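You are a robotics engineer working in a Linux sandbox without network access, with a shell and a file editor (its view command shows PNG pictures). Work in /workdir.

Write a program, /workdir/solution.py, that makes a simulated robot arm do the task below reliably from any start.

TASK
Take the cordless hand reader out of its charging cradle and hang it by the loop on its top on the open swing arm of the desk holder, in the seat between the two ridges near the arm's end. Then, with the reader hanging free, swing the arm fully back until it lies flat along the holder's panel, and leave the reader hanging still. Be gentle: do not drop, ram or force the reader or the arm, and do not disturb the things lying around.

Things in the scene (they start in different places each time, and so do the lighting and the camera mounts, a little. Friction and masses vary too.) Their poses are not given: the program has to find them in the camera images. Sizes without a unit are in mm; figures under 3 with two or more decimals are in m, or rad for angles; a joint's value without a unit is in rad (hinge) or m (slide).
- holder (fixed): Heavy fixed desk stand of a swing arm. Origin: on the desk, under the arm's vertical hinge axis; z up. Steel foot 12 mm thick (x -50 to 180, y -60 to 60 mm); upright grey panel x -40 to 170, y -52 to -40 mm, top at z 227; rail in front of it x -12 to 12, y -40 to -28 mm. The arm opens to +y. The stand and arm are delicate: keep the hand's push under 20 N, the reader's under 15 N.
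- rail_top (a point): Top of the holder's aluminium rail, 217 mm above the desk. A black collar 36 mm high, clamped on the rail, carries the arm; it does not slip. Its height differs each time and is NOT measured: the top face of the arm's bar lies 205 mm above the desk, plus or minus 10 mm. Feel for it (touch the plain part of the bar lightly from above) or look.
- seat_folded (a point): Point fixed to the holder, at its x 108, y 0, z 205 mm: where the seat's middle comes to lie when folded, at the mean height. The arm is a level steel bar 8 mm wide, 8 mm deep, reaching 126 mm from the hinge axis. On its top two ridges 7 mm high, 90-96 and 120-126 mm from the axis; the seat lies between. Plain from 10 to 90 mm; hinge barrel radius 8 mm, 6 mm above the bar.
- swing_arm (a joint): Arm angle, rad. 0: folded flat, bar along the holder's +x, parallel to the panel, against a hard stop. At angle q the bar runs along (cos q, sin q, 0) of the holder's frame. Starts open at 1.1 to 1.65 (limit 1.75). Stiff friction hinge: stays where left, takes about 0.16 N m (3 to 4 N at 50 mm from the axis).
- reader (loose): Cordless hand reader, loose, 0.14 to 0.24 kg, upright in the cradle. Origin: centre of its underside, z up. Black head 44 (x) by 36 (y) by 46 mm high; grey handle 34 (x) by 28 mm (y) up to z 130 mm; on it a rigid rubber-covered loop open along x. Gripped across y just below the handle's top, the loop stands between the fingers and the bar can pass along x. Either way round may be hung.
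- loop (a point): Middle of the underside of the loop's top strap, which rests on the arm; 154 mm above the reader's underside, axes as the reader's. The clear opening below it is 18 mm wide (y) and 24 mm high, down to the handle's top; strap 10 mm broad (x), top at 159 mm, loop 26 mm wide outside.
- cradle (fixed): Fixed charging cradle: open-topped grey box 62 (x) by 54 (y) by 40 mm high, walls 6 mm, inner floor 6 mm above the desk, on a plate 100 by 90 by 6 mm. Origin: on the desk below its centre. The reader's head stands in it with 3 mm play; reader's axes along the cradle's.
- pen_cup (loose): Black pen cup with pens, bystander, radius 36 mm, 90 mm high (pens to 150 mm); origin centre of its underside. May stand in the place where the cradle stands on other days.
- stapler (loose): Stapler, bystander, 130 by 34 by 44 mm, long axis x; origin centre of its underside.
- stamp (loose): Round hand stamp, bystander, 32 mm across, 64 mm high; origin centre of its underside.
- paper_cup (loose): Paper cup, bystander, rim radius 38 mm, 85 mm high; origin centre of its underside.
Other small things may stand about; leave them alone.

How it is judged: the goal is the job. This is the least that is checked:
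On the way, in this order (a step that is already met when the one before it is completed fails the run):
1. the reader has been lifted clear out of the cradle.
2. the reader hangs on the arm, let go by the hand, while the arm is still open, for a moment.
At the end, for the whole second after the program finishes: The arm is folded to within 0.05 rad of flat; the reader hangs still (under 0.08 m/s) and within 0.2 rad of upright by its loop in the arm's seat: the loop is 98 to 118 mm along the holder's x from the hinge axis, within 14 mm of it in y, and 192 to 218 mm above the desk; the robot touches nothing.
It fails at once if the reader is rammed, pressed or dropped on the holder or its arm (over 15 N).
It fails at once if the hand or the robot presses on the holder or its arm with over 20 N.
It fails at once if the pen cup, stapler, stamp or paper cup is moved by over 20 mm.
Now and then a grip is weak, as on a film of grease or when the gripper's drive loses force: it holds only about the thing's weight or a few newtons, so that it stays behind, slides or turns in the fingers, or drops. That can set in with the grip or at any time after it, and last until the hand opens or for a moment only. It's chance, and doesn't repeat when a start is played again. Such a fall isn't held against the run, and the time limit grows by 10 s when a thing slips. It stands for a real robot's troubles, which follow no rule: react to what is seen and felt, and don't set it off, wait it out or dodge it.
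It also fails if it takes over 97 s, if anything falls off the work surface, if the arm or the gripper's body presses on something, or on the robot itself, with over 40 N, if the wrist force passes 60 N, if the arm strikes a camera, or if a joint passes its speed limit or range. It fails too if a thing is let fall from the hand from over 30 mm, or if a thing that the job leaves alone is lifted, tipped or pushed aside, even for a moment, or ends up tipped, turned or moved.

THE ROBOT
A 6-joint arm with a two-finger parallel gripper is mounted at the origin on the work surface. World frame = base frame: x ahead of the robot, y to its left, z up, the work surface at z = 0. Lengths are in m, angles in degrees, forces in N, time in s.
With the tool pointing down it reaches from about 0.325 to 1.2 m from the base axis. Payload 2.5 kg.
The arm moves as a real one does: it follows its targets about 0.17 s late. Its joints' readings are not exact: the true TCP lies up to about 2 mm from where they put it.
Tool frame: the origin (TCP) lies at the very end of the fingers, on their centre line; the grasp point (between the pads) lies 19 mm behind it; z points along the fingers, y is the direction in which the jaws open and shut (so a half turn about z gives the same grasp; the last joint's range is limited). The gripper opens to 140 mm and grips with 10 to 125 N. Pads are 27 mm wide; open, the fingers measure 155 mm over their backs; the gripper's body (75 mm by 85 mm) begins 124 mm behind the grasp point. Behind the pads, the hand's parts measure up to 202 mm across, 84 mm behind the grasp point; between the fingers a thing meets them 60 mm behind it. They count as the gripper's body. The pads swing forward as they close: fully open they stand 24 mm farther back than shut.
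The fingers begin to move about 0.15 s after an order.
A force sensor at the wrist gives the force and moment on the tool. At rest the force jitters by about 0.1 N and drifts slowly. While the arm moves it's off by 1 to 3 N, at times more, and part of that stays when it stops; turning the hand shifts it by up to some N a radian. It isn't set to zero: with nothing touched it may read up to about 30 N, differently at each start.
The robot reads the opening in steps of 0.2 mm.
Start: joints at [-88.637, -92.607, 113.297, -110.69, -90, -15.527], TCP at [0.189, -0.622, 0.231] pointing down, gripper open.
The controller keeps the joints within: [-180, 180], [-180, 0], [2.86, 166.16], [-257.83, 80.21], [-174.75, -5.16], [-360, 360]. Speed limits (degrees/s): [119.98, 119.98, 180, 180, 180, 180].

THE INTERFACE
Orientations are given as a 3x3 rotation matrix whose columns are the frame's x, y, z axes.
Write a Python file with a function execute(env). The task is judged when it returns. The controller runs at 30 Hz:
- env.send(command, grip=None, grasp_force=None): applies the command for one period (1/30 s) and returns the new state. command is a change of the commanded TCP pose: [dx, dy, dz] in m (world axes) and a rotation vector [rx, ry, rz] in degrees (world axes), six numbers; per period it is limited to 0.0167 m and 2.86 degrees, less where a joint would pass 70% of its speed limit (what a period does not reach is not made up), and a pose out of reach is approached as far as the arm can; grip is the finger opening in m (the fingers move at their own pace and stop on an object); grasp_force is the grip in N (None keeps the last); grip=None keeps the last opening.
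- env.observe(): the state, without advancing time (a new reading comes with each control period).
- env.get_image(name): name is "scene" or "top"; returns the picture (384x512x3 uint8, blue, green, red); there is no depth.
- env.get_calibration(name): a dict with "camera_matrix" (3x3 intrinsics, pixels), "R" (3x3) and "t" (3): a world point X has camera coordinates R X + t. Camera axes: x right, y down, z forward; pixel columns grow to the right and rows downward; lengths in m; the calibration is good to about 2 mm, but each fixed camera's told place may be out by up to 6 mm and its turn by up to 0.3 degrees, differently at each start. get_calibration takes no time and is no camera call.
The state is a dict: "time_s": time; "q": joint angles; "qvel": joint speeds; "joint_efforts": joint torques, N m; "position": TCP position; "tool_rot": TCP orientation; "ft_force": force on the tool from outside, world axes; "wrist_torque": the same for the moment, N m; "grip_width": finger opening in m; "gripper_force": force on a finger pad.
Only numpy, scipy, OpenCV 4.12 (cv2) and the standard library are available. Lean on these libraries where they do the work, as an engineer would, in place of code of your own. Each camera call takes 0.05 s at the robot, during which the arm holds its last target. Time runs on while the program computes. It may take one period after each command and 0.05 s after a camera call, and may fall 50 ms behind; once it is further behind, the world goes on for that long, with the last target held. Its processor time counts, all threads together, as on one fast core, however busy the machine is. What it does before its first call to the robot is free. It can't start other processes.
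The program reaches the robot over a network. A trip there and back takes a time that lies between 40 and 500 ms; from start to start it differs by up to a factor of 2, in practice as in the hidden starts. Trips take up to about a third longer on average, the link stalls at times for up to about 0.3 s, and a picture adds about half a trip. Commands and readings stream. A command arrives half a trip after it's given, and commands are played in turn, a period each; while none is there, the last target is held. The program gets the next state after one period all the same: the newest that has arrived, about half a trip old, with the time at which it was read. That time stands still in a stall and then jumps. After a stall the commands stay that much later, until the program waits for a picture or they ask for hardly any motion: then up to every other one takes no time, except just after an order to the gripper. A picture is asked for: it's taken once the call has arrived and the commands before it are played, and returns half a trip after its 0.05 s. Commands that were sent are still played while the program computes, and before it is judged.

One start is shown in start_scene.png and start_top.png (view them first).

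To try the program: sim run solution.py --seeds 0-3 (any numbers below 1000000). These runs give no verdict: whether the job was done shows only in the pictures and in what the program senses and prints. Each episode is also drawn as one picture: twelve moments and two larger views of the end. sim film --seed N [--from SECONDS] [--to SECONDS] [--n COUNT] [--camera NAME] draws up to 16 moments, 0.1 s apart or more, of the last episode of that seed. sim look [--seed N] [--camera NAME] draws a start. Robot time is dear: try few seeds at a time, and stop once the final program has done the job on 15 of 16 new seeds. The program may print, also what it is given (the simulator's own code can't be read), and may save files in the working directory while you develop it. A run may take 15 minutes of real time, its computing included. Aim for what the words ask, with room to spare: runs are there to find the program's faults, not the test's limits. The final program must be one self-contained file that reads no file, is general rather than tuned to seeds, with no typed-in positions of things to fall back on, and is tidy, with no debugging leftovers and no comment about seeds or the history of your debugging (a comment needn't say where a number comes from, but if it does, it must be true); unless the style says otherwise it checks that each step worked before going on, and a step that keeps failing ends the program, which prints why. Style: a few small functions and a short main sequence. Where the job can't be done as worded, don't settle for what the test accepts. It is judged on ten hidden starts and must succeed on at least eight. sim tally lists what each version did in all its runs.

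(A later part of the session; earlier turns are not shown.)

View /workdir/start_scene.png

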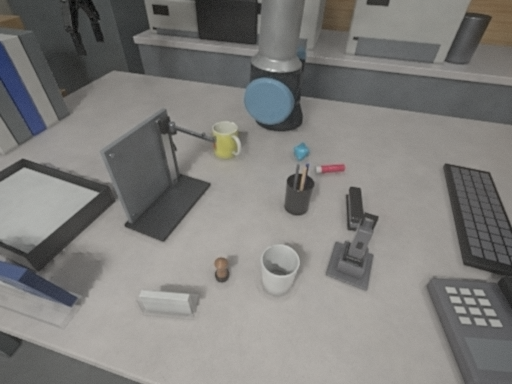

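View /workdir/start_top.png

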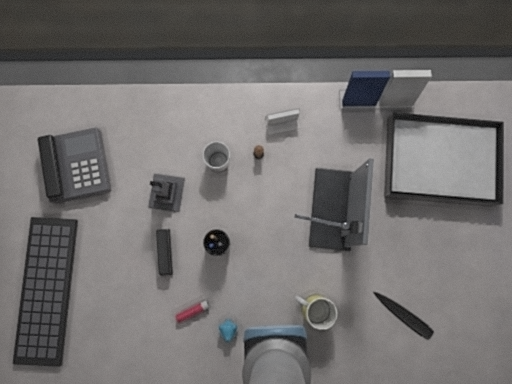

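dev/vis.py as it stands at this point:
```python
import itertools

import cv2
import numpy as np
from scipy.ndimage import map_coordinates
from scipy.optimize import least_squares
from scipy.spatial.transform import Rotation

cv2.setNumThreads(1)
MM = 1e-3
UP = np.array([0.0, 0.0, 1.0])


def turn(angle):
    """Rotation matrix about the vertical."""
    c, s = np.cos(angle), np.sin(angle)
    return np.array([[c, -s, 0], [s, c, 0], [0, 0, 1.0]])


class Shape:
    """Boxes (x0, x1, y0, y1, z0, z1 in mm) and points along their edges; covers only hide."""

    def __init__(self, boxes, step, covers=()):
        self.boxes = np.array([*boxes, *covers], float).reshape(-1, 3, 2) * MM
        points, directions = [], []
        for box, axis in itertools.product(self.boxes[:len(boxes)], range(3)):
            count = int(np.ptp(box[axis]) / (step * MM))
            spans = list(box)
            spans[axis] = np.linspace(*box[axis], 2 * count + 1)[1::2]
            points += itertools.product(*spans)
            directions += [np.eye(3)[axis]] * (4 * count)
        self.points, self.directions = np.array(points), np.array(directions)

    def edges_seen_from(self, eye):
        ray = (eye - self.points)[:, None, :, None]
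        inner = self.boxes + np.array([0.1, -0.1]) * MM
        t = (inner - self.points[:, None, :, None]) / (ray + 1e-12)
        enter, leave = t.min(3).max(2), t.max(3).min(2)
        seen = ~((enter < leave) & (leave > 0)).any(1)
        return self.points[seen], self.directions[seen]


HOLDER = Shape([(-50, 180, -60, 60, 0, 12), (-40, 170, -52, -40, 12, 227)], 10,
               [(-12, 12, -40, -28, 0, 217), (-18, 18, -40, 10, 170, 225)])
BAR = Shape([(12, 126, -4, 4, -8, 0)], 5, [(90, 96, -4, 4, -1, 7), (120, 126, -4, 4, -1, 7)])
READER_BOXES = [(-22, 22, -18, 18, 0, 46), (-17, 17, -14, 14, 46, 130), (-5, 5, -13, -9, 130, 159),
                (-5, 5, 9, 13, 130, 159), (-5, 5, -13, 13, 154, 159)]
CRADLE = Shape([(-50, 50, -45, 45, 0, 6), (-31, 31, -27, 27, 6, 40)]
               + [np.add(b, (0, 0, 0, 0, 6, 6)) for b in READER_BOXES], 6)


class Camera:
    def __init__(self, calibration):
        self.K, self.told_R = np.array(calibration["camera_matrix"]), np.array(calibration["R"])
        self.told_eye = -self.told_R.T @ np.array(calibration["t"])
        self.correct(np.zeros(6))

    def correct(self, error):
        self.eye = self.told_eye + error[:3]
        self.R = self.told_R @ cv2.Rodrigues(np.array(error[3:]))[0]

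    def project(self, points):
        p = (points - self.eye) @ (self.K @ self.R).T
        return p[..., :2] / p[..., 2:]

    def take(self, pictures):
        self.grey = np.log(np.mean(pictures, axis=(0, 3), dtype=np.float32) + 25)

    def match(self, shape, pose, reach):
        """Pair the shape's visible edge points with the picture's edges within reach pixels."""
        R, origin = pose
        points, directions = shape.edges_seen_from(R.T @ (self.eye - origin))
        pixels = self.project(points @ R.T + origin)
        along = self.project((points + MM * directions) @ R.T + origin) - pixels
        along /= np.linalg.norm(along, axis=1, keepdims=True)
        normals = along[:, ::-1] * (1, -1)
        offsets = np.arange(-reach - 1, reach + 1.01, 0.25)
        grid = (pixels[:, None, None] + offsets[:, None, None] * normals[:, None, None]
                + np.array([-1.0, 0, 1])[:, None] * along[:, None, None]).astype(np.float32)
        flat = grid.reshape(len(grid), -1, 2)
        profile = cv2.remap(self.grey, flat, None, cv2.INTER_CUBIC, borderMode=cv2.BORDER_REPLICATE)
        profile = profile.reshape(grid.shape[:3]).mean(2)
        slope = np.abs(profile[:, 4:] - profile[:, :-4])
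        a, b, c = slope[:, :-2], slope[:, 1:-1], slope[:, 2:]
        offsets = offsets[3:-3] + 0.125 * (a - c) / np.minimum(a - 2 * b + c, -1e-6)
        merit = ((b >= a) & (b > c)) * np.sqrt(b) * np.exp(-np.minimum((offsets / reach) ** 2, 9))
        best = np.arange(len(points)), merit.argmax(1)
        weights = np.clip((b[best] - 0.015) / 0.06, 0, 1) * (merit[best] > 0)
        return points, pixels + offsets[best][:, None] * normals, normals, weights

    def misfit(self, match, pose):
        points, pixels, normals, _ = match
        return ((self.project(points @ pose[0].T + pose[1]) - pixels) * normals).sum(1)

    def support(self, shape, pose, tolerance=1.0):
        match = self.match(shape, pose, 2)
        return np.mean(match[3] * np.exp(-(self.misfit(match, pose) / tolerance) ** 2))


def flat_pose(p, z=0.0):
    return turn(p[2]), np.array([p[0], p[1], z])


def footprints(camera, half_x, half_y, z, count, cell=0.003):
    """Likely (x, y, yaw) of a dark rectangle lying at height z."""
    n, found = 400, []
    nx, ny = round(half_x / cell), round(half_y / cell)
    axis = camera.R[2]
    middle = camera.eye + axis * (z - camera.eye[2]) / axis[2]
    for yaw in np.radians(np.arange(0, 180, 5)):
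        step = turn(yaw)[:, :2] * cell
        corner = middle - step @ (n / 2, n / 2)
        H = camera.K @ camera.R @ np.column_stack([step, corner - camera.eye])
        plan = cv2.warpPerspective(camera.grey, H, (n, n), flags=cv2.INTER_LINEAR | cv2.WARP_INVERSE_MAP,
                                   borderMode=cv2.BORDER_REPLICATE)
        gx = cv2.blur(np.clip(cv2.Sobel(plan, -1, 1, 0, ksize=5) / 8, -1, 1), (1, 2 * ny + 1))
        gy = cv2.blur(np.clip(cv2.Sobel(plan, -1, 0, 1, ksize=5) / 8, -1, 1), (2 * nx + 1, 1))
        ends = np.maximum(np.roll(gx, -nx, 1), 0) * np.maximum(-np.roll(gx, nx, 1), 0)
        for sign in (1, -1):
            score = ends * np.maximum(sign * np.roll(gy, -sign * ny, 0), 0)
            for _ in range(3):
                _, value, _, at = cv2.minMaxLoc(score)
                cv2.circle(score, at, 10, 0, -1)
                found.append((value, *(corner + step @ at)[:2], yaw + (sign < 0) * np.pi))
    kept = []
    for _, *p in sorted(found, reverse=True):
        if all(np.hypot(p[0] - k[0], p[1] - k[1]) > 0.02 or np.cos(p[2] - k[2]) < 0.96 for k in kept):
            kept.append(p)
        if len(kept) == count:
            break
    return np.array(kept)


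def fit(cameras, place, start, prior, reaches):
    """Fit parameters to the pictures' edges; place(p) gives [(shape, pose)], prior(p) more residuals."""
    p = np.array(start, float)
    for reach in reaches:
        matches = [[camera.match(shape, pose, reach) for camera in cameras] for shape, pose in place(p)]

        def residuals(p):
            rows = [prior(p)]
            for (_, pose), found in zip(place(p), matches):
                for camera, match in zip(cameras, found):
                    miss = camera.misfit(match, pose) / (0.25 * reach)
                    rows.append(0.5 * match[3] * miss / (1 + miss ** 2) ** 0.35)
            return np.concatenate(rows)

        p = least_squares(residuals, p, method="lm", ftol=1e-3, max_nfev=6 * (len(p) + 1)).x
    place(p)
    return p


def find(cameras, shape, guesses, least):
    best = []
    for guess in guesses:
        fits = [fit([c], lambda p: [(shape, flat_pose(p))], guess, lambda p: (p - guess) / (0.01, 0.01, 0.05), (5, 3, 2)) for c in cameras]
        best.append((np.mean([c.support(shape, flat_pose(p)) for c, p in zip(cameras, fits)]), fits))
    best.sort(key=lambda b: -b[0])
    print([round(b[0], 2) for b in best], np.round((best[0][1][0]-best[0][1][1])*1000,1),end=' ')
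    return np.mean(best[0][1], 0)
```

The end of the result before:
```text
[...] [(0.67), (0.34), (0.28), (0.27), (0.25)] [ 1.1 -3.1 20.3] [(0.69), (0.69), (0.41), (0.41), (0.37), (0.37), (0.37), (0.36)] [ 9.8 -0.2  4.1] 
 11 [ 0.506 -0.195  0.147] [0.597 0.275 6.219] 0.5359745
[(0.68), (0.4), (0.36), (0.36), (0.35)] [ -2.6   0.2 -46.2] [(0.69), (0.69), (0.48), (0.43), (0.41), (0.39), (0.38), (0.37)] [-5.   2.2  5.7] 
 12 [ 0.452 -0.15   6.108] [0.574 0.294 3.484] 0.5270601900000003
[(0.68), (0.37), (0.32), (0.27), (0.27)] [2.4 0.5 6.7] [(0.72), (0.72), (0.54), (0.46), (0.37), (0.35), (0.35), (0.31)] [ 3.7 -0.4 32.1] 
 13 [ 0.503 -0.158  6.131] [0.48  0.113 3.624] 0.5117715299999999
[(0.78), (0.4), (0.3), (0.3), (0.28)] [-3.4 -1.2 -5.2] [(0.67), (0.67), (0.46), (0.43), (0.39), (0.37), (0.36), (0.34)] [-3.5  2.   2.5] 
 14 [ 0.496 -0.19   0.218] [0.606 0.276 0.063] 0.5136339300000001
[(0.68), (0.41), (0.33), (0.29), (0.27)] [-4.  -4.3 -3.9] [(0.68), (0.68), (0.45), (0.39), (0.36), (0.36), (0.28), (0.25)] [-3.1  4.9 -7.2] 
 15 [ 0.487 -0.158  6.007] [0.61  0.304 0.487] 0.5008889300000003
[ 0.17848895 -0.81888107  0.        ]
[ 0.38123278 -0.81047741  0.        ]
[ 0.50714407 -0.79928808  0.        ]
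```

```bash
cd /workdir; cat > dev/t2.py <<'E'
import sys,pickle,glob,time;sys.path.insert(0,'dev')
from vis import *
D=[pickle.load(open(f,'rb')) for f in sorted(glob.glob('data/cap*'))]
def overlay(c,im,items,r=72,k=5):
    P=np.vstack([c.project(s.points@p[0].T+p[1]) for s,p in items]);m=((P.min(0)+P.max(0))/2).astype(int)
    m=np.clip(m,r,(511-r,383-r))
    o=cv2.resize(np.clip(im[m[1]-r:m[1]+r,m[0]-r:m[0]+r]*1.2,0,255).astype('uint8'),None,fx=k,fy=k,interpolation=cv2.INTER_CUBIC)
    f=lambda u:tuple(np.round((u-m+r+.5)*k-.5).astype(int))
    for s,p in items:
        M=c.match(s,p,2);e=c.misfit(M,p)
        for u,n,w,ee in zip(M[1],M[2],M[3],e):
            cv2.circle(o,f(u+n*ee),1,(0,255,0),-1)
            if w>.3:cv2.line(o,f(u+n*ee),f(u),(0,0,255),1)
    return o
if __name__=='__main__':
  ims=[]
  for i,d in enumerate(D):
    t=time.process_time()
    cams=[Camera(d['c'+n]) for n in('top','scene')]
    for c,n in zip(cams,('top','scene')): c.take(d[n][:2])
    g=footprints(cams[0],.115,.05,.012,3)
    for k in g: k[:2]-=(turn(k[2])@(.065,.01,0))[:2]
    h=find(cams,HOLDER,g,0)
    g=footprints(cams[0],.05,.045,.006,3)
    c=find(cams,CRADLE,g,0)
    def place(p):
        cams[0].correct(p[6:12]);cams[1].correct(p[12:18])
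        return [(HOLDER,flat_pose(p[:3])),(CRADLE,flat_pose(p[3:6]))]
    sig=np.tile([.003]*3+[.0025]*3,2)
    t=time.process_time()
    p=fit(cams,place,np.r_[h,c,np.zeros(12)],lambda p:p[6:]/sig,(6,4,3,2,2,1.5))
    print('\n',i,(p[:6]*1000).round(1),(p[6:]*1000).round(1),time.process_time()-t,[round(c.support(*s),2) for s in place(p) for c in cams])
    if i in(2,10,12):
        ims.append(np.vstack([overlay(c,np.mean(d[n],0),place(p)[:1],k=4) for c,n in zip(cams,('top','scene'))]+[overlay(cams[1],np.mean(d['scene'],0),place(p)[1:],48,6)]))
  cv2.imwrite('/tmp/a.png',np.hstack(ims))
E
OMP_NUM_THREADS=1 python3 -c "
import numpy as np;np.set_printoptions(suppress=True,linewidth=250,legacy='1.25')
exec(open('dev/t2.py').read())" | grep '^ '
```

View /tmp/a.png

```text
 0 [ 478.7 -201.5 5992.7  474.9  154.6  431.1] [-3.6 -1.3  2.3 -0.2 -2.3 -1.3  3.6  1.3  0.2 -0.2  1.9  1.4] 0.10532061999999998 [0.77, 0.69, 0.74, 0.67]
 1 [ 469.5 -150.6  267.9  487.9  137.6 2690. ] [ 0.2 -1.8  3.1  3.4  1.5 -1.3 -0.2  1.8  5.6 -0.6 -3.1  2.1] 0.10057950999999998 [0.84, 0.77, 0.74, 0.66]
 2 [ 500.4 -185.9 6022.2  632.3 -211.4 4449.6] [-1.6 -2.   3.4 -0.   0.6 -0.5  1.6  2.   2.7 -0.4 -0.2  1.2] 0.1108373199999999 [0.8, 0.71, 0.39, 0.33]
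 3 [ 435.2 -205.8   47.7  422.5  645.6 3070. ] [-0.7  0.5 -0.1 -0.9 -1.3 -0.8  0.7 -0.5  4.8  0.4 -2.1  0.5] 0.09732019000000003 [0.79, 0.52, 0.43, 0.32]
 4 [ 453.3 -198.4 6036.3  453.2  114.8  158.1] [-2.4  1.5  2.3  0.6 -2.1 -1.2  2.4 -1.5  5.1  1.8 -0.8  0.4] 0.11483964999999996 [0.77, 0.56, 0.77, 0.72]
 5 [ 492.2 -165.9 6150.4  463.3  112.   493.1] [-0.6 -0.8  6.4  0.7 -0.4 -0.   0.6  0.8  3.1 -1.  -0.6  0.3] 0.09982373000000022 [0.77, 0.67, 0.8, 0.68]
 6 [ 476.5 -198.7 6204.1  393.3  646.  3078.5] [ 1.2 -0.4  1.  -0.2  2.  -0.2 -1.2  0.4  4.  -0.7 -0.2  0.5] 0.11471841999999999 [0.84, 0.72, 0.44, 0.4]
 7 [ 453.9 -153.8  167.5  585.5 -121.8 4882.7] [-1.   0.2  1.3 -0.  -1.1  0.1  1.  -0.2  4.4 -0.5 -2.6 -0.2] 0.10536593000000005 [0.84, 0.73, 0.51, 0.34]
 8 [ 479.9 -158.  6116.6  583.8  281.4  -36.7] [-0.4  0.9  5.1 -0.9  0.3  0.1  0.4 -0.9  1.6  0.6  0.5 -0.5] 0.09393083999999963 [0.86, 0.52, 0.74, 0.69]
 9 [ 505.7 -203.9 6072.8  611.4  285.7 3597.3] [-1.4  1.3  2.8 -0.8  0.6 -1.1  1.4 -1.3  2.3  0.1 -1.   0.4] 0.09316933000000027 [0.81, 0.74, 0.74, 0.62]
 10 [ 438.7 -188.4 6001.6  440.8  116.3 3264. ] [ 0.5 -1.   5.4  0.   2.4 -1.5 -0.5  1.   3.3 -0.2  0.5  1.9] 0.0999169499999999 [0.83, 0.67, 0.78, 0.73]
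 11 [ 499.7 -197.8  162.4  594.9  275.2 6220.7] [-3.9 -0.6  3.6 -0.5 -2.4 -0.8  3.9  0.6  3.   1.4  0.2  0.7] 0.10075284000000018 [0.82, 0.58, 0.71, 0.66]
 12 [ 452.4 -153.1 6083.5  572.4  293.1 3488.8] [ 0.7 -0.3  3.8  2.   0.1 -1.5 -0.7  0.3  4.   1.  -1.1  1.7] 0.1088158899999998 [0.83, 0.62, 0.74, 0.63]
 13 [ 498.1 -158.7 6137.3  476.3  112.5 3626.5] [-2.6 -0.4  2.  -0.1 -2.2  1.3  2.6  0.4  2.5 -2.1 -1.1 -1.4] 0.09760544999999965 [0.78, 0.59, 0.78, 0.68]
 14 [ 494.2 -192.1  219.4  603.2  277.1   63.8] [-0.1 -0.7  3.1  0.2 -0.8 -0.7  0.1  0.7  3.3  0.2 -1.9  0.9] 0.0860670300000006 [0.88, 0.74, 0.74, 0.62]
 15 [ 482.6 -162.4 6006.3  605.8  304.5  485.6] [-1.2 -0.7  0.9  1.3 -1.   0.6  1.2  0.7  5.7 -1.  -2.  -0.4] 0.09696216000000035 [0.79, 0.57, 0.74, 0.65]
```

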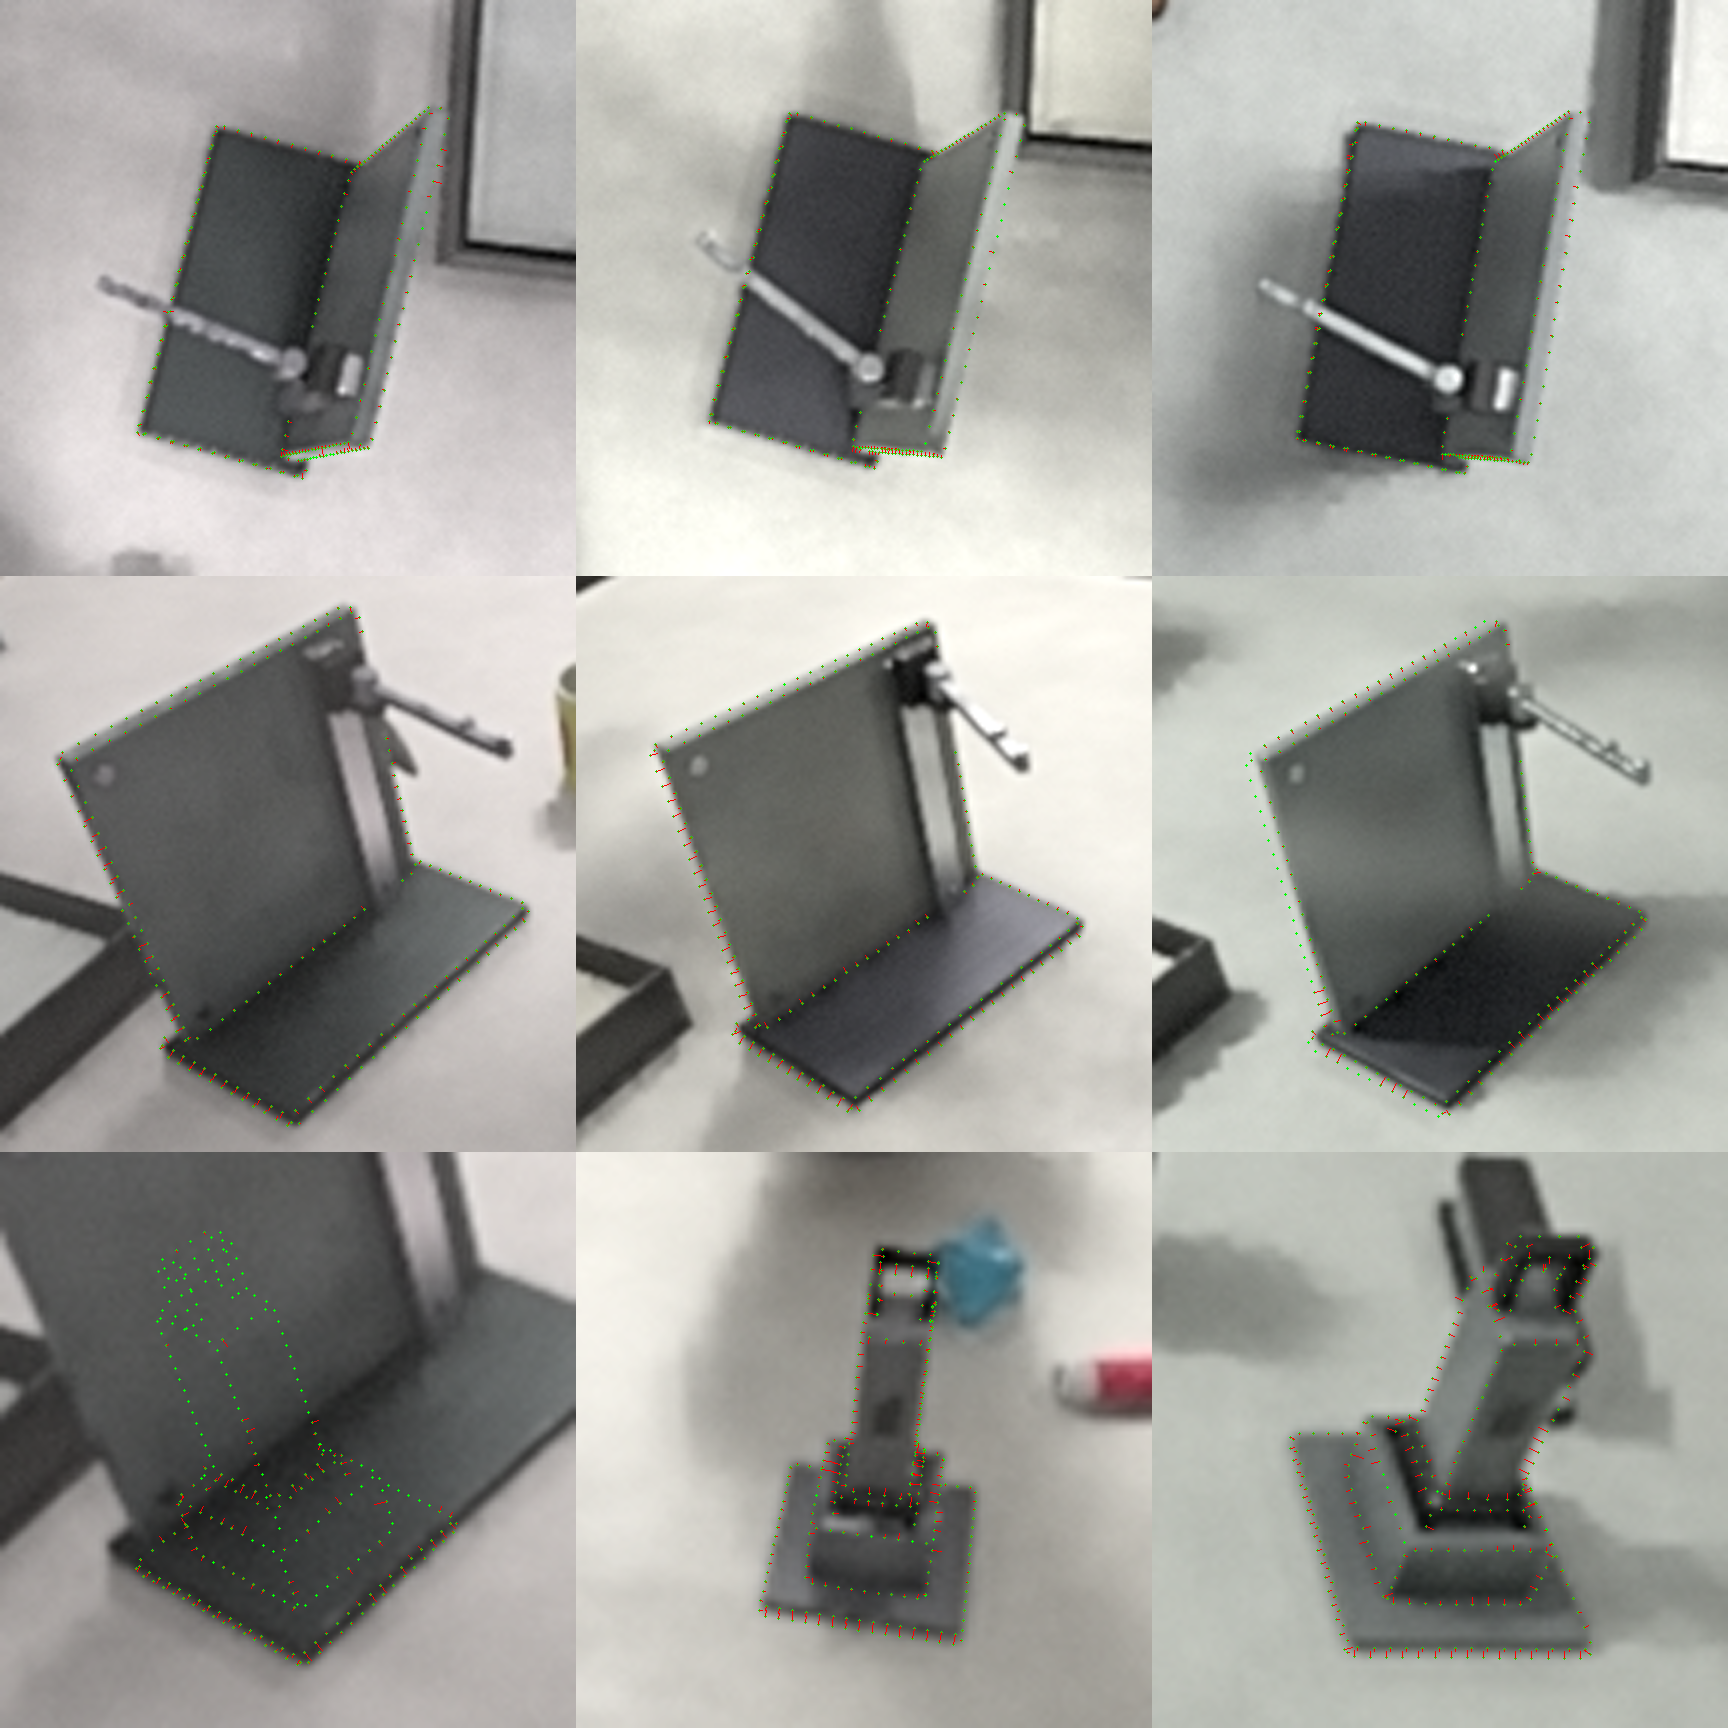

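```bash
cd /workdir; cat > dev/vis.py <<'E'
import itertools

import cv2
import numpy as np
from scipy.optimize import least_squares
from scipy.spatial.transform import Rotation

cv2.setNumThreads(1)
MM = 1e-3
UP = np.array([0.0, 0.0, 1.0])


class Failure(Exception):
    """A step did not work."""


def turn(angle):
    """Rotation matrix about the vertical."""
    c, s = np.cos(angle), np.sin(angle)
    return np.array([[c, -s, 0], [s, c, 0], [0, 0, 1.0]])


def flat_pose(x, y, yaw, z=0.0):
    return turn(yaw), np.array([x, y, z])


class Shape:
    """Boxes (x0, x1, y0, y1, z0, z1 in mm) with points along their edges; covers only hide."""

    def __init__(self, boxes, step, covers=()):
        self.boxes = np.array([*boxes, *covers], float).reshape(-1, 3, 2) * MM
        rows = []
        for box, axis in itertools.product(self.boxes[:len(boxes)], range(3)):
            spans = list(box)
            spans[axis] = np.linspace(*box[axis], 2 * int(np.ptp(box[axis]) / (step * MM)) + 1)[1::2]
            along = np.eye(3)[axis]
            rows += [(p, along, 2 * (p - box.mean(1)) * (1 - along)) for p in itertools.product(*spans)]
        self.points, self.directions, self.outward = np.array(rows).transpose(1, 0, 2)

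    def edges_seen_from(self, eye, pixel_angle):
        """Unhidden edge points, without the creases that lie too near an outline to tell apart."""
        ray = eye - self.points
        inner = self.boxes + np.array([0.1, -0.1]) * MM
        t = (inner - self.points[:, None, :, None]) / (ray[:, None, :, None] + 1e-12)
        enter, leave = t.min(3).max(2), t.max(3).min(2)
        hidden = ((enter < leave) & (leave > 0)).any(1)
        crease = (self.outward * ray > 0).sum(1) == 2
        across = np.cross(ray, self.directions)
        widths = np.abs(self.outward * across) / np.linalg.norm(across, axis=1, keepdims=True)
        thin = (widths + self.directions).min(1) < 3 * pixel_angle * np.linalg.norm(ray, axis=1)
        seen = ~hidden & ~(crease & thin)
        return self.points[seen], self.directions[seen]


HOLDER = Shape([(-50, 180, -60, 60, 0, 12), (-40, 170, -52, -40, 12, 227)], 10,
               [(-12, 12, -40, -28, 0, 217), (-18, 18, -40, 10, 170, 225)])
BAR = Shape([(14, 126, -4, 4, -8, 0)], 4, [(90, 96, -4.2, 4.2, -1, 7), (120, 126, -4.2, 4.2, -1, 7)])
READER_BOXES = [(-22, 22, -18, 18, 0, 46), (-17, 17, -14, 14, 46, 130), (-5, 5, -13, -9, 130, 159),
                (-5, 5, 9, 13, 130, 159), (-5, 5, -13, 13, 154, 159)]
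CRADLE = Shape([(-50, 50, -45, 45, 0, 6), (-31, 31, -27, 27, 6, 40)]
               + [np.add(b, (0, 0, 0, 0, 6, 6)) for b in READER_BOXES], 6)


class Camera:
    """A fixed camera, its correction and its latest picture."""

    def __init__(self, calibration):
        self.K, self.told_R = np.array(calibration["camera_matrix"]), np.array(calibration["R"])
        self.told_eye = -self.told_R.T @ np.array(calibration["t"])
        self.correct(np.zeros(6))

    def correct(self, error):
        self.eye = self.told_eye + error[:3]
        self.R = self.told_R @ cv2.Rodrigues(np.array(error[3:]))[0]

    def project(self, points):
        p = (points - self.eye) @ (self.K @ self.R).T
        return p[..., :2] / p[..., 2:]

    def take(self, pictures):
        grey = np.mean(pictures, axis=(0, 3), dtype=np.float32)
        self.grey = grey / np.median(grey)

    def match(self, shape, pose, reach):
        """Pair the shape's visible edge points with the picture's edges about reach pixels around."""
        R, origin = pose
        points, directions = shape.edges_seen_from(R.T @ (self.eye - origin), 1 / self.K[0, 0])
        pixels = self.project(points @ R.T + origin)
        along = self.project((points + MM * directions) @ R.T + origin) - pixels
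        along /= np.linalg.norm(along, axis=1, keepdims=True)
        normals = along[:, ::-1] * (1, -1)
        offsets = np.arange(-reach - 1, reach + 1.01, 0.25)
        grid = (pixels[:, None, None] + offsets[:, None, None] * normals[:, None, None]
                + np.array([-1.0, 0, 1])[:, None] * along[:, None, None]).astype(np.float32)
        profile = cv2.remap(self.grey, grid.reshape(len(grid), -1, 2), None, cv2.INTER_CUBIC,
                            borderMode=cv2.BORDER_REPLICATE).reshape(grid.shape[:3]).mean(2)
        slope = np.abs(profile[:, 4:] - profile[:, :-4])
        a, b, c = slope[:, :-2], slope[:, 1:-1], slope[:, 2:]
        offsets = offsets[3:-3] + 0.125 * (a - c) / np.minimum(a - 2 * b + c, -1e-6)
        merit = ((b >= a) & (b > c)) * np.sqrt(b) * np.exp(-np.minimum((offsets / reach) ** 2, 9))
        best = np.arange(len(points)), merit.argmax(1)
        weights = np.clip((b[best] - 0.015) / 0.06, 0, 1) * (merit[best] > 0)
        return points, pixels + offsets[best][:, None] * normals, normals, weights

    def misfit(self, match, pose):
        points, pixels, normals, _ = match
        return ((self.project(points @ pose[0].T + pose[1]) - pixels) * normals).sum(1)

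    def support(self, shape, pose, tolerance=1.0):
        """The share of the shape's edges that the picture shows at this pose."""
        match = self.match(shape, pose, 2 * tolerance)
        return np.mean(match[3] * np.exp(-(self.misfit(match, pose) / tolerance) ** 2))


def footprints(camera, half_x, half_y, z, sides, count, cell=0.003, n=400):
    """Likely (x, y, yaw) of a dark rectangle at height z, judged by both ends and the given y sides."""
    nx, ny, found = round(half_x / cell), round(half_y / cell), []
    middle = camera.eye + camera.R[2] * (z - camera.eye[2]) / camera.R[2, 2]
    for yaw in np.radians(np.arange(0, 360 / len(sides), 5)):
        step = turn(yaw)[:, :2] * cell
        corner = middle - step @ (n / 2, n / 2)
        H = camera.K @ camera.R @ np.column_stack([step, corner - camera.eye])
        plan = cv2.warpPerspective(camera.grey, H, (n, n), flags=cv2.INTER_LINEAR | cv2.WARP_INVERSE_MAP,
                                   borderMode=cv2.BORDER_REPLICATE)
        gx = cv2.blur(np.clip(cv2.Sobel(plan, -1, 1, 0, ksize=5) / 6, -1, 1), (1, 2 * ny + 1))
        gy = cv2.blur(np.clip(cv2.Sobel(plan, -1, 0, 1, ksize=5) / 6, -1, 1), (2 * nx + 1, 1))
        rims = [s * np.roll(gx, -s * nx, 1) for s in (1, -1)] + [s * np.roll(gy, -s * ny, 0) for s in sides]
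        score = np.prod(np.maximum(rims, 0), axis=0)
        for _ in range(3):
            _, value, _, at = cv2.minMaxLoc(score)
            cv2.circle(score, at, 10, 0, -1)
            found.append((value, *(corner + step @ at)[:2], yaw))
    kept = []
    for _, *p in sorted(found, reverse=True):
        if all(np.hypot(p[0] - k[0], p[1] - k[1]) > 0.02 or np.cos(p[2] - k[2]) < 0.96 for k in kept):
            kept.append(p)
        if len(kept) == count:
            break
    return np.array(kept)


def fit(cameras, place, start, prior, reaches):
    """Fit parameters p to the pictures' edges: place(p) gives [(shape, pose)], prior(p) more residuals."""
    p = np.array(start, float)
    for reach in reaches:
        matches = [[camera.match(shape, pose, reach) for camera in cameras] for shape, pose in place(p)]

        def residuals(p):
            rows = [prior(p)]
            for (_, pose), found in zip(place(p), matches):
                for camera, match in zip(cameras, found):
                    miss = camera.misfit(match, pose) / (0.3 * reach)
                    rows.append(0.5 * match[3] * miss / (1 + miss ** 2) ** 0.35)
            return np.concatenate(rows)

        p = least_squares(residuals, p, method="lm", ftol=1e-3, max_nfev=6 * (len(p) + 1)).x
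    place(p)
    return p


def find(cameras, shape, guesses, name):
    """The guess (x, y, yaw) that, refined in each camera, is borne out best."""
    results = []
    for guess in guesses:
        fits = [fit([camera], lambda p: [(shape, flat_pose(*p))], guess,
                    lambda p: (p - guess) / (0.01, 0.01, 0.05), (5, 3, 2)) for camera in cameras]
        support = np.mean([camera.support(shape, flat_pose(*p)) for camera, p in zip(cameras, fits)])
        results.append((support, *np.mean(fits, axis=0)))
    print([round(b[0], 2) for b in results], end=' ')
    support, *pose = max(results)
    if support < 0.5:
        raise Failure(f"the {name} is not to be seen")
    return pose
E
cat > dev/t2.py <<'E'
import sys,pickle,glob,time;sys.path.insert(0,'dev')
from vis import *
np.set_printoptions(suppress=True,linewidth=250,legacy='1.25')
def overlay(c,im,items,r=72,k=5):
    P=np.vstack([c.project(s.points@p[0].T+p[1]) for s,p in items]);m=((P.min(0)+P.max(0))/2).astype(int)
    m=np.clip(m,r,(511-r,383-r))
    o=cv2.resize(np.clip(im[m[1]-r:m[1]+r,m[0]-r:m[0]+r]*1.2,0,255).astype('uint8'),None,fx=k,fy=k,interpolation=cv2.INTER_CUBIC)
    f=lambda u:tuple(np.round((u-m+r+.5)*k-.5).astype(int))
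    for s,p in items:
        M=c.match(s,p,2);e=c.misfit(M,p)
        for u,n,w,ee in zip(M[1],M[2],M[3],e):
            cv2.circle(o,f(u+n*ee),1,(0,255,0),-1)
            if w>.3:cv2.line(o,f(u+n*ee),f(u),(0,0,255),1)
    return o
if __name__=='__main__':
  D=[pickle.load(open(f,'rb')) for f in sorted(glob.glob('data/cap*'))]
  ims=[]
  for i,d in enumerate(D):
    t=time.process_time()
    cams=[Camera(d['c'+n]) for n in('top','scene')]
    for c,n in zip(cams,('top','scene')): c.take(d[n][:2])
    g=footprints(cams[0],.115,.05,.012,(1,),5)
    for k in g: k[:2]-=(turn(k[2])@(.065,.01,0))[:2]
    h=find(cams,HOLDER,g,0)
    g=footprints(cams[0],.05,.045,.006,(1,-1),10)
    c=find(cams,CRADLE,g,0)
    def place(p):
        cams[0].correct(p[6:12]);cams[1].correct(p[12:18])
        return [(HOLDER,flat_pose(*p[:3])),(CRADLE,flat_pose(*p[3:6]))]+([(BAR,flat_pose(*p[:2],p[2]+p[18],p[19]))] if len(p)>18 else [])
    sig=np.tile([.003]*3+[.0025]*3,2)
    p=fit(cams,place,np.r_[h,c,np.zeros(12)],lambda p:p[6:]/sig,(6,4,3,2,2,1.5))
    S=sorted([(sum(c.support(BAR,flat_pose(*p[:2],p[2]+q,z)) for c in cams),q,z) for q in np.arange(1,1.76,.02) for z in np.arange(.195,.216,.0025)],reverse=True)
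    p=fit(cams,place,np.r_[p,S[0][1:]],lambda p:p[6:18]/sig,(2,1.5,1.5))
    print('\n',i,(p[:6]*1000).round(1),(p[6:]*1000).round(1),np.round(S[0],3),round(time.process_time()-t,2),[round(c.support(*s),2) for s in place(p) for c in cams])
    if i in(4,10,12):
        ims.append(np.vstack([overlay(c,np.mean(d[n],0),place(p)[::2],k=4) for c,n in zip(cams,('top','scene'))]+[overlay(cams[1],np.mean(d['scene'],0),place(p)[1:2],48,6)]))
  cv2.imwrite('/tmp/a.png',np.hstack(ims))
E
OMP_NUM_THREADS=1 python3 dev/t2.py
```

View /tmp/a.png

```text
[0.81, 0.26, 0.3, 0.16, 0.17] [0.71, 0.45, 0.42, 0.38, 0.41, 0.41, 0.34, 0.41, 0.41, 0.41] 
 0 [ 479.3 -202.7 5989.8  475.4  154.2  430.8] [  -4.3   -1.5    2.6    0.2   -1.6   -0.2    4.3    1.5   -0.9   -0.6    1.5    0.4 1549.3  214.1] [1.642 1.54  0.215] 1.13 [0.82, 0.77, 0.7, 0.71, 0.92, 0.8]
[0.72, 0.3, 0.35, 0.29, 0.26] [0.69, 0.39, 0.39, 0.42, 0.39, 0.41, 0.4, 0.41, 0.31, 0.38] 
 1 [ 468.8 -150.5  268.2  486.4  138.2 2679.9] [   0.3   -2.3    2.3    3.     0.7   -1.5   -0.3    2.3    5.7   -0.2   -3.     2.6 1278.8  205.2] [1.667 1.28  0.205] 1.11 [0.85, 0.8, 0.75, 0.71, 0.93, 0.73]
[0.81, 0.32, 0.4, 0.26, 0.34] [0.76, 0.73, 0.4, 0.42, 0.47, 0.36, 0.44, 0.36, 0.36, 0.3] 
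 2 [ 501.4 -184.6 6024.4  485.1  121.    42. ] [  -0.9   -0.5    6.4   -0.6    0.8   -1.2    0.9    0.5   -0.6    0.6    0.7    1.3 1440.8  204.1] [1.472 1.46  0.202] 1.07 [0.83, 0.74, 0.76, 0.74, 0.92, 0.66]
[0.68, 0.3, 0.28, 0.41, 0.31] [0.74, 0.5, 0.41, 0.44, 0.35, 0.38, 0.41, 0.37, 0.36, 0.39] 
 3 [ 436.2 -205.8   50.   589.1  290.8 2752.7] [  -1.1    0.9    3.    -1.8   -0.5   -0.6    1.1   -0.9    3.3    0.2   -1.     0.1 1154.   206.1] [1.64  1.16  0.205] 1.0 [0.81, 0.63, 0.76, 0.74, 0.9, 0.77]
[0.71, 0.31, 0.27, 0.34, 0.24] [0.74, 0.49, 0.38, 0.39, 0.38, 0.46, 0.41, 0.44, 0.43, 0.34] 
 4 [ 449.8 -199.6 6038.9  450.8  114.3  154. ] [  -4.4    0.5    2.     0.3   -2.8   -0.     4.4   -0.5    5.8    2.    -1.2   -0.6 1428.6  210.7] [1.558 1.42  0.21 ] 1.01 [0.79, 0.82, 0.76, 0.76, 0.88, 0.71]
[0.78, 0.3, 0.28, 0.37, 0.27] [0.76, 0.52, 0.42, 0.4, 0.35, 0.38, 0.4, 0.4, 0.41, 0.45] 
 5 [ 492.6 -165.8 6152.5  463.4  112.4  494.7] [  -1.2   -1.     5.9    0.4    0.    -1.1    1.2    1.     2.3   -0.4   -0.1    1.5 1137.7  203.2] [1.716 1.14  0.202] 0.99 [0.83, 0.78, 0.8, 0.73, 0.9, 0.83]
[0.79, 0.35, 0.39, 0.3, 0.32] [0.71, 0.43, 0.39, 0.39, 0.4, 0.39, 0.36, 0.4, 0.31, 0.41] 
 6 [ 472.2 -198.3 6213.1  570.6  305.  2764.5] [   0.     0.     4.7   -1.7    0.1    0.6   -0.    -0.     1.5   -0.4   -1.6   -0.6 1640.6  207.6] [1.549 1.64  0.208] 0.99 [0.84, 0.81, 0.71, 0.71, 0.91, 0.67]
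[0.77, 0.38, 0.3, 0.32, 0.31] [0.67, 0.67, 0.39, 0.36, 0.36, 0.35, 0.35, 0.39, 0.35, 0.32] 
 7 [ 455.9 -153.   171.9  583.9  280.4  -21. ] [   0.1    0.8    2.3   -0.9   -0.3    0.5   -0.1   -0.8    3.9   -2.3   -2.2   -0.8 1570.2  204.6] [1.381 1.58  0.205] 0.98 [0.86, 0.77, 0.74, 0.66, 0.81, 0.62]
[0.8, 0.24, 0.23, 0.26, 0.33] [0.69, 0.69, 0.41, 0.34, 0.38, 0.35, 0.31, 0.31, 0.34, 0.3] 
 8 [ 476.5 -158.3 6119.9  582.2  282.4  -36.6] [  -2.     0.6    6.    -1.6   -0.7    1.4    2.    -0.6    1.9   -1.    -0.5   -1.8 1266.4  213.4] [1.685 1.26  0.213] 0.99 [0.88, 0.81, 0.69, 0.69, 0.94, 0.78]
[0.76, 0.33, 0.4, 0.27, 0.32] [0.66, 0.45, 0.45, 0.39, 0.4, 0.38, 0.37, 0.35, 0.38, 0.4] 
 9 [ 505.5 -204.6 6072.9  611.7  286.5  454.4] [  -1.5    0.9    4.4   -1.1    0.5   -1.2    1.5   -0.9    1.6    0.7   -1.4    0.7 1380.7  198.5] [1.532 1.38  0.198] 0.97 [0.81, 0.85, 0.72, 0.62, 0.91, 0.66]
[0.75, 0.27, 0.39, 0.32, 0.36] [0.78, 0.41, 0.35, 0.39, 0.38, 0.44, 0.5, 0.35, 0.36, 0.26] 
 10 [ 434.1 -188.9 6002.4  437.5  116.   121.1] [  -0.6   -1.5    4.2   -0.1    0.6    0.4    0.6    1.5    3.4   -1.    -1.7    0.1 1180.5  215. ] [1.597 1.18  0.215] 0.99 [0.81, 0.79, 0.79, 0.79, 0.87, 0.73]
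[0.67, 0.3, 0.26, 0.26, 0.24] [0.7, 0.7, 0.43, 0.4, 0.4, 0.4, 0.38, 0.32, 0.39, 0.42] 
 11 [ 498.9 -198.5  164.4  593.9  275.5  -64.4] [  -5.1   -0.6    3.6   -0.4   -2.3   -1.6    5.1    0.6    2.7    1.5   -0.2    1.3 1493.3  214.5] [1.578 1.48  0.215] 1.01 [0.82, 0.69, 0.69, 0.7, 0.94, 0.73]
[0.74, 0.37, 0.37, 0.33, 0.31] [0.7, 0.48, 0.36, 0.36, 0.41, 0.39, 0.35, 0.33, 0.29, 0.3] 
 12 [ 446.9 -152.8 6088.7  569.1  294.5  347.1] [  -1.    -0.3    4.3    1.    -1.9    0.2    1.     0.3    5.8   -1.3   -2.    -0.1 1282.4  200.5] [1.781 1.28  0.2  ] 0.98 [0.83, 0.75, 0.76, 0.7, 0.92, 0.89]
[0.77, 0.26, 0.3, 0.33, 0.21] [0.72, 0.49, 0.4, 0.34, 0.34, 0.35, 0.38, 0.43, 0.34, 0.34] 
 13 [ 495.8 -159.7 6138.7  474.3  111.9  482. ] [  -4.    -0.9    1.     0.1   -2.9    1.3    4.     0.9    3.4   -2.1   -0.9   -1.3 1144.   214.9] [1.733 1.14  0.215] 0.95 [0.78, 0.8, 0.74, 0.71, 0.91, 0.85]
[0.8, 0.27, 0.37, 0.3, 0.24] [0.66, 0.65, 0.37, 0.37, 0.36, 0.37, 0.38, 0.27, 0.36, 0.33] 
 14 [ 493.7 -192.4  218.7  603.   277.6   66.8] [  -1.1   -1.     3.2   -0.1   -0.6   -0.4    1.1    1.     3.5   -0.3   -1.5    0.8 1455.3  207.4] [1.751 1.46  0.208] 0.96 [0.9, 0.83, 0.73, 0.62, 0.89, 0.94]
[0.72, 0.39, 0.26, 0.23, 0.28] [0.66, 0.38, 0.39, 0.38, 0.39, 0.33, 0.25, 0.32, 0.27, 0.21] 
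 15 [ 482.4 -163.6 6004.8  606.   305.   477.8] [  -2.8   -1.     2.8    1.1   -0.4    1.9    2.8    1.     6.3   -0.8   -1.6   -1.7 1427.   198.2] [1.584 1.42  0.198] 0.96 [0.84, 0.75, 0.72, 0.68, 0.83, 0.82]
```

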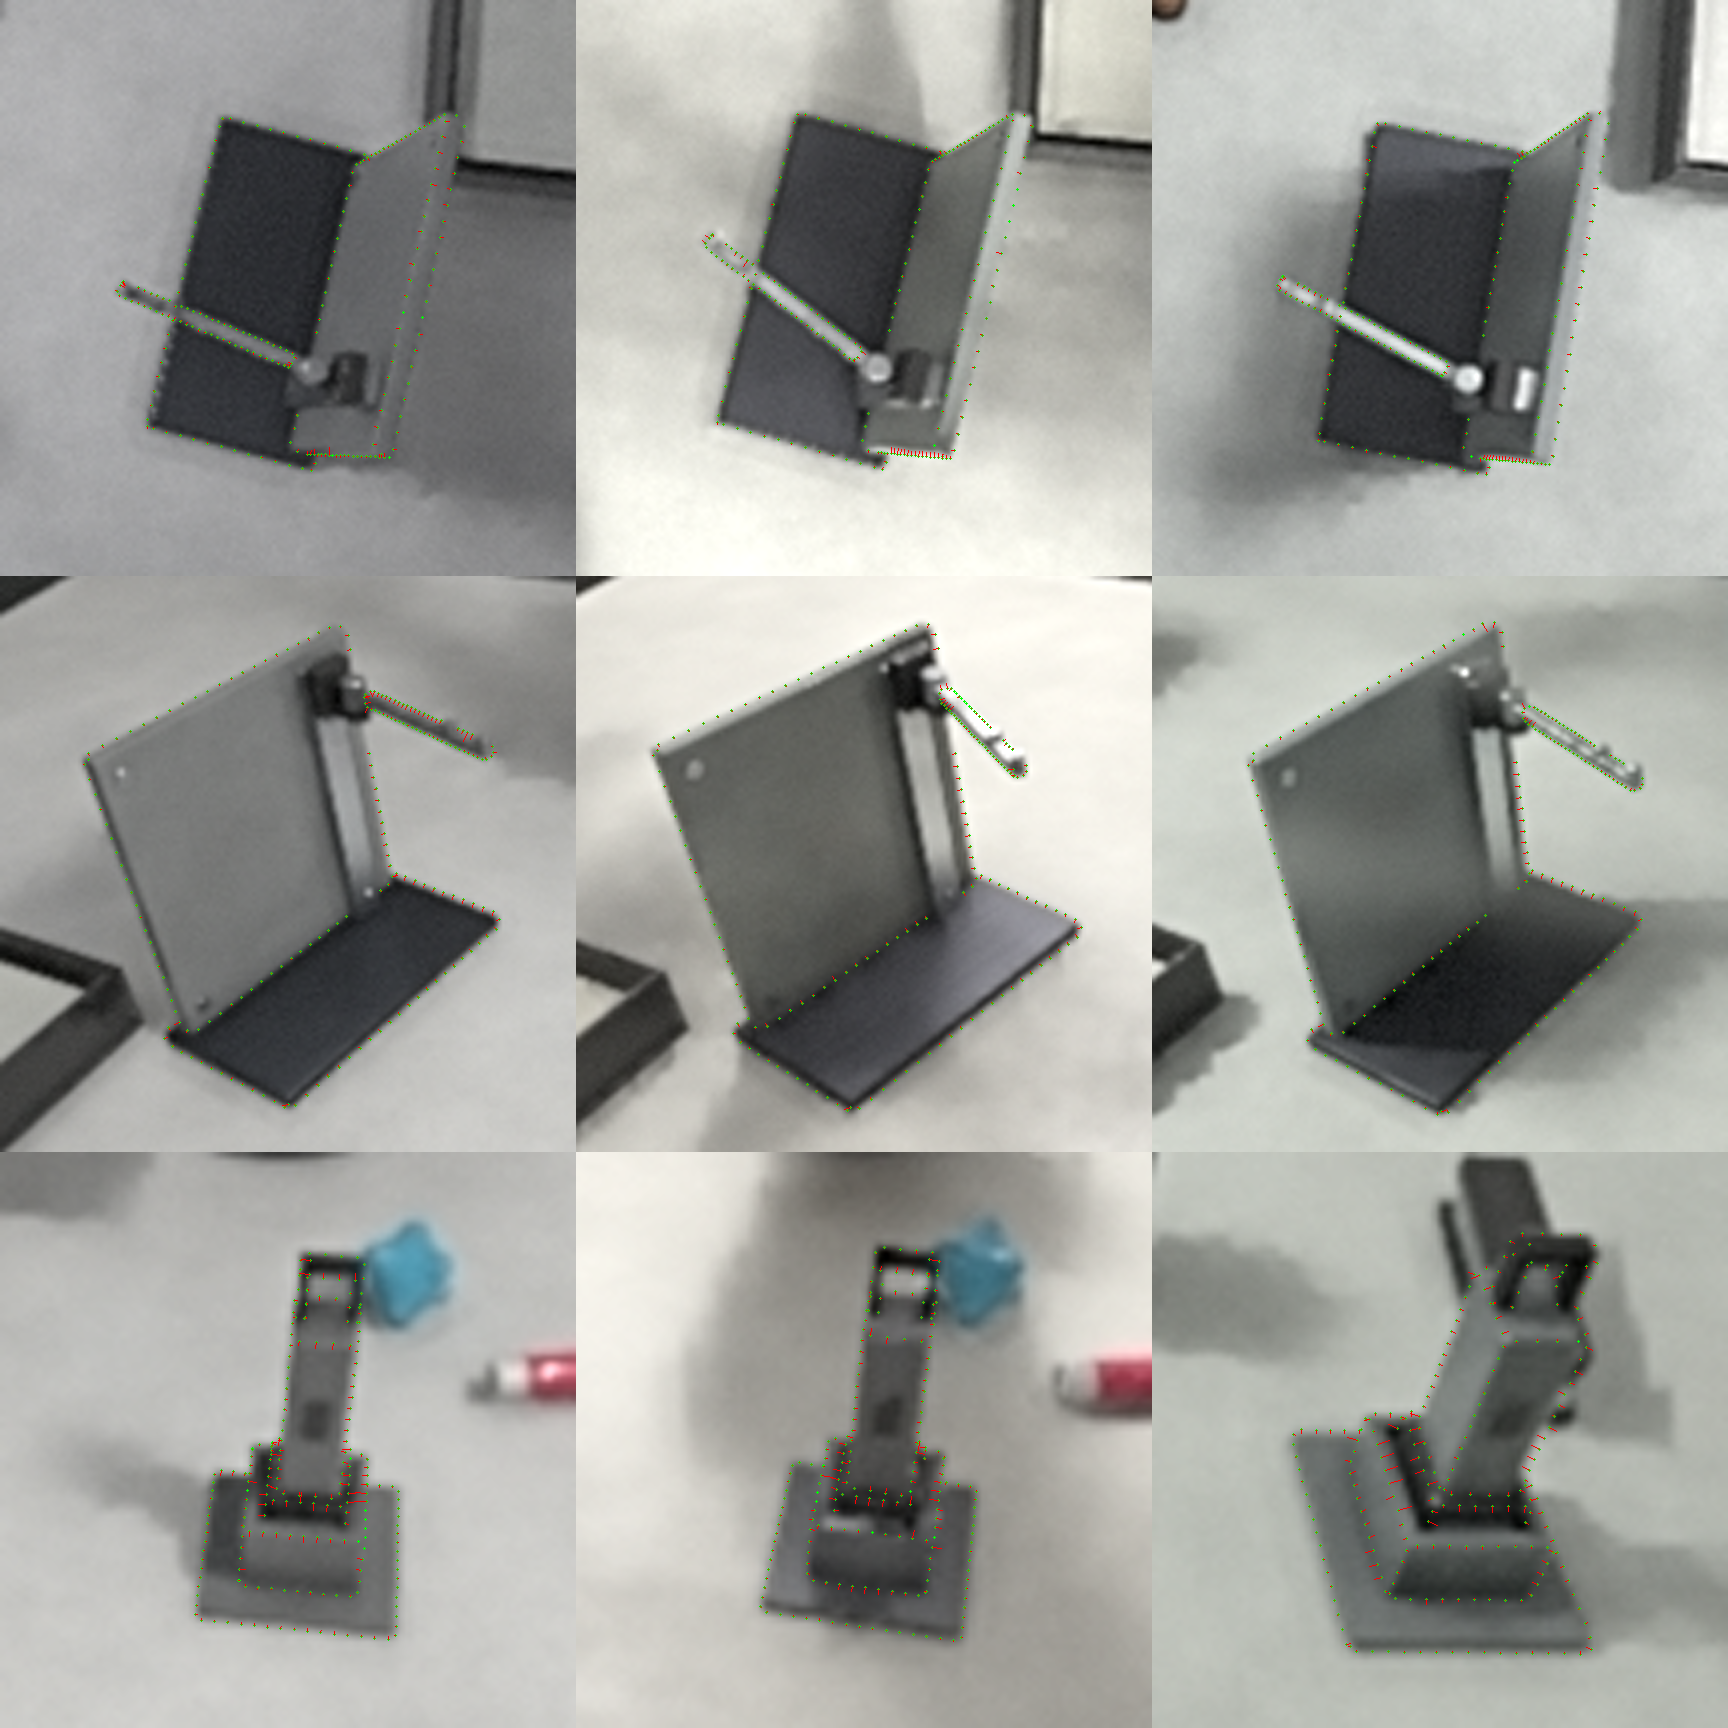

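```bash
cd /workdir; cat > dev/t3.py <<'E'
import sys,pickle,glob,time;sys.path.insert(0,'dev')
from vis import *
import vis
vis.print=lambda *a,**k:0
np.set_printoptions(suppress=True,linewidth=250,legacy='1.25')
D=[pickle.load(open(f,'rb')) for f in sorted(glob.glob('data/cap*'))]
k1=0
def project(self,points):
    p=(points-self.eye)@self.R.T;p=p[:,:2]/p[:,2:]
    p=p*(1+k1*(p**2).sum(1,keepdims=True))
    return p*self.K[0,0]+self.K[:2,2]
Camera.project=project
S=[]
for d in D:
    cams=[Camera(d['c'+n]) for n in('top','scene')]
    for c,n in zip(cams,('top','scene')): c.take(d[n][:2])
    g=footprints(cams[0],.115,.05,.012,(1,),1)
    for k in g: k[:2]-=(turn(k[2])@(.065,.01,0))[:2]
    S.append((cams,[c.grey for c in cams],find(cams,HOLDER,g,0),find(cams,CRADLE,footprints(cams[0],.05,.045,.006,(1,-1),2),0)))
sig=np.tile([.003]*3+[.0025]*3,2)
for gam,k1 in[(1,0),(1.6,0),(2.2,0),(1,-.03),(1,-.06),(2.2,-.03),(1,.03)]:
  P=[];E=[]
  for cams,G,h,c in S:
    for cc,g in zip(cams,G): cc.grey=g**gam
    def place(p):
        cams[0].correct(p[6:12]);cams[1].correct(p[12:18])
        return [(HOLDER,flat_pose(*p[:3])),(CRADLE,flat_pose(*p[3:6]))]
    p=fit(cams,place,np.r_[h,c,np.zeros(12)],lambda p:p[6:]/sig,(6,4,3,2,2,1.5));P.append(p[6:]*1e3)
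    e=[]
    for s,ps in place(p):
      for cc in cams:
        m=cc.match(s,ps,1.5);e.append(np.median(np.abs(cc.misfit(m,ps))[m[3]>.9]))
    E.append(e)
  print(gam,k1,np.mean(P,0).round(1),np.mean(E,0).round(3))
E
OMP_NUM_THREADS=1 python3 dev/t3.py
```

```text
1 0 [-1.8 -0.4  3.6 -0.1 -0.7 -0.1  1.8  0.4  3.1 -0.4 -1.   0.1] [0.189 0.337 0.254 0.333]
1.6 0 [-1.6 -0.4  2.7 -0.2 -0.7 -0.1  1.6  0.4  2.6 -0.4 -1.1  0.1] [0.202 0.292 0.293 0.293]
2.2 0 [-1.4 -0.3  1.6 -0.1 -0.6 -0.2  1.4  0.3  2.2 -0.3 -1.2  0.2] [0.234 0.266 0.339 0.261]
1 -0.03 [-0.8 -0.2  2.8 -0.  -0.2 -0.1  0.8  0.2  1.1 -0.  -0.7  0.1] [0.188 0.27  0.259 0.328]
1 -0.06 [ 0.2  0.1  1.8  0.1  0.4 -0.1 -0.2 -0.1 -0.8  0.4 -0.4  0.1] [0.197 0.234 0.262 0.353]
2.2 -0.03 [-0.4 -0.1  0.6 -0.  -0.  -0.2  0.4  0.1  0.3  0.2 -0.8  0.2] [0.24  0.2   0.34  0.271]
1 0.03 [-2.5 -0.6  3.8 -0.2 -1.2  0.1  2.5  0.6  4.5 -0.7 -1.3 -0. ] [0.195 0.443 0.253 0.354]
```

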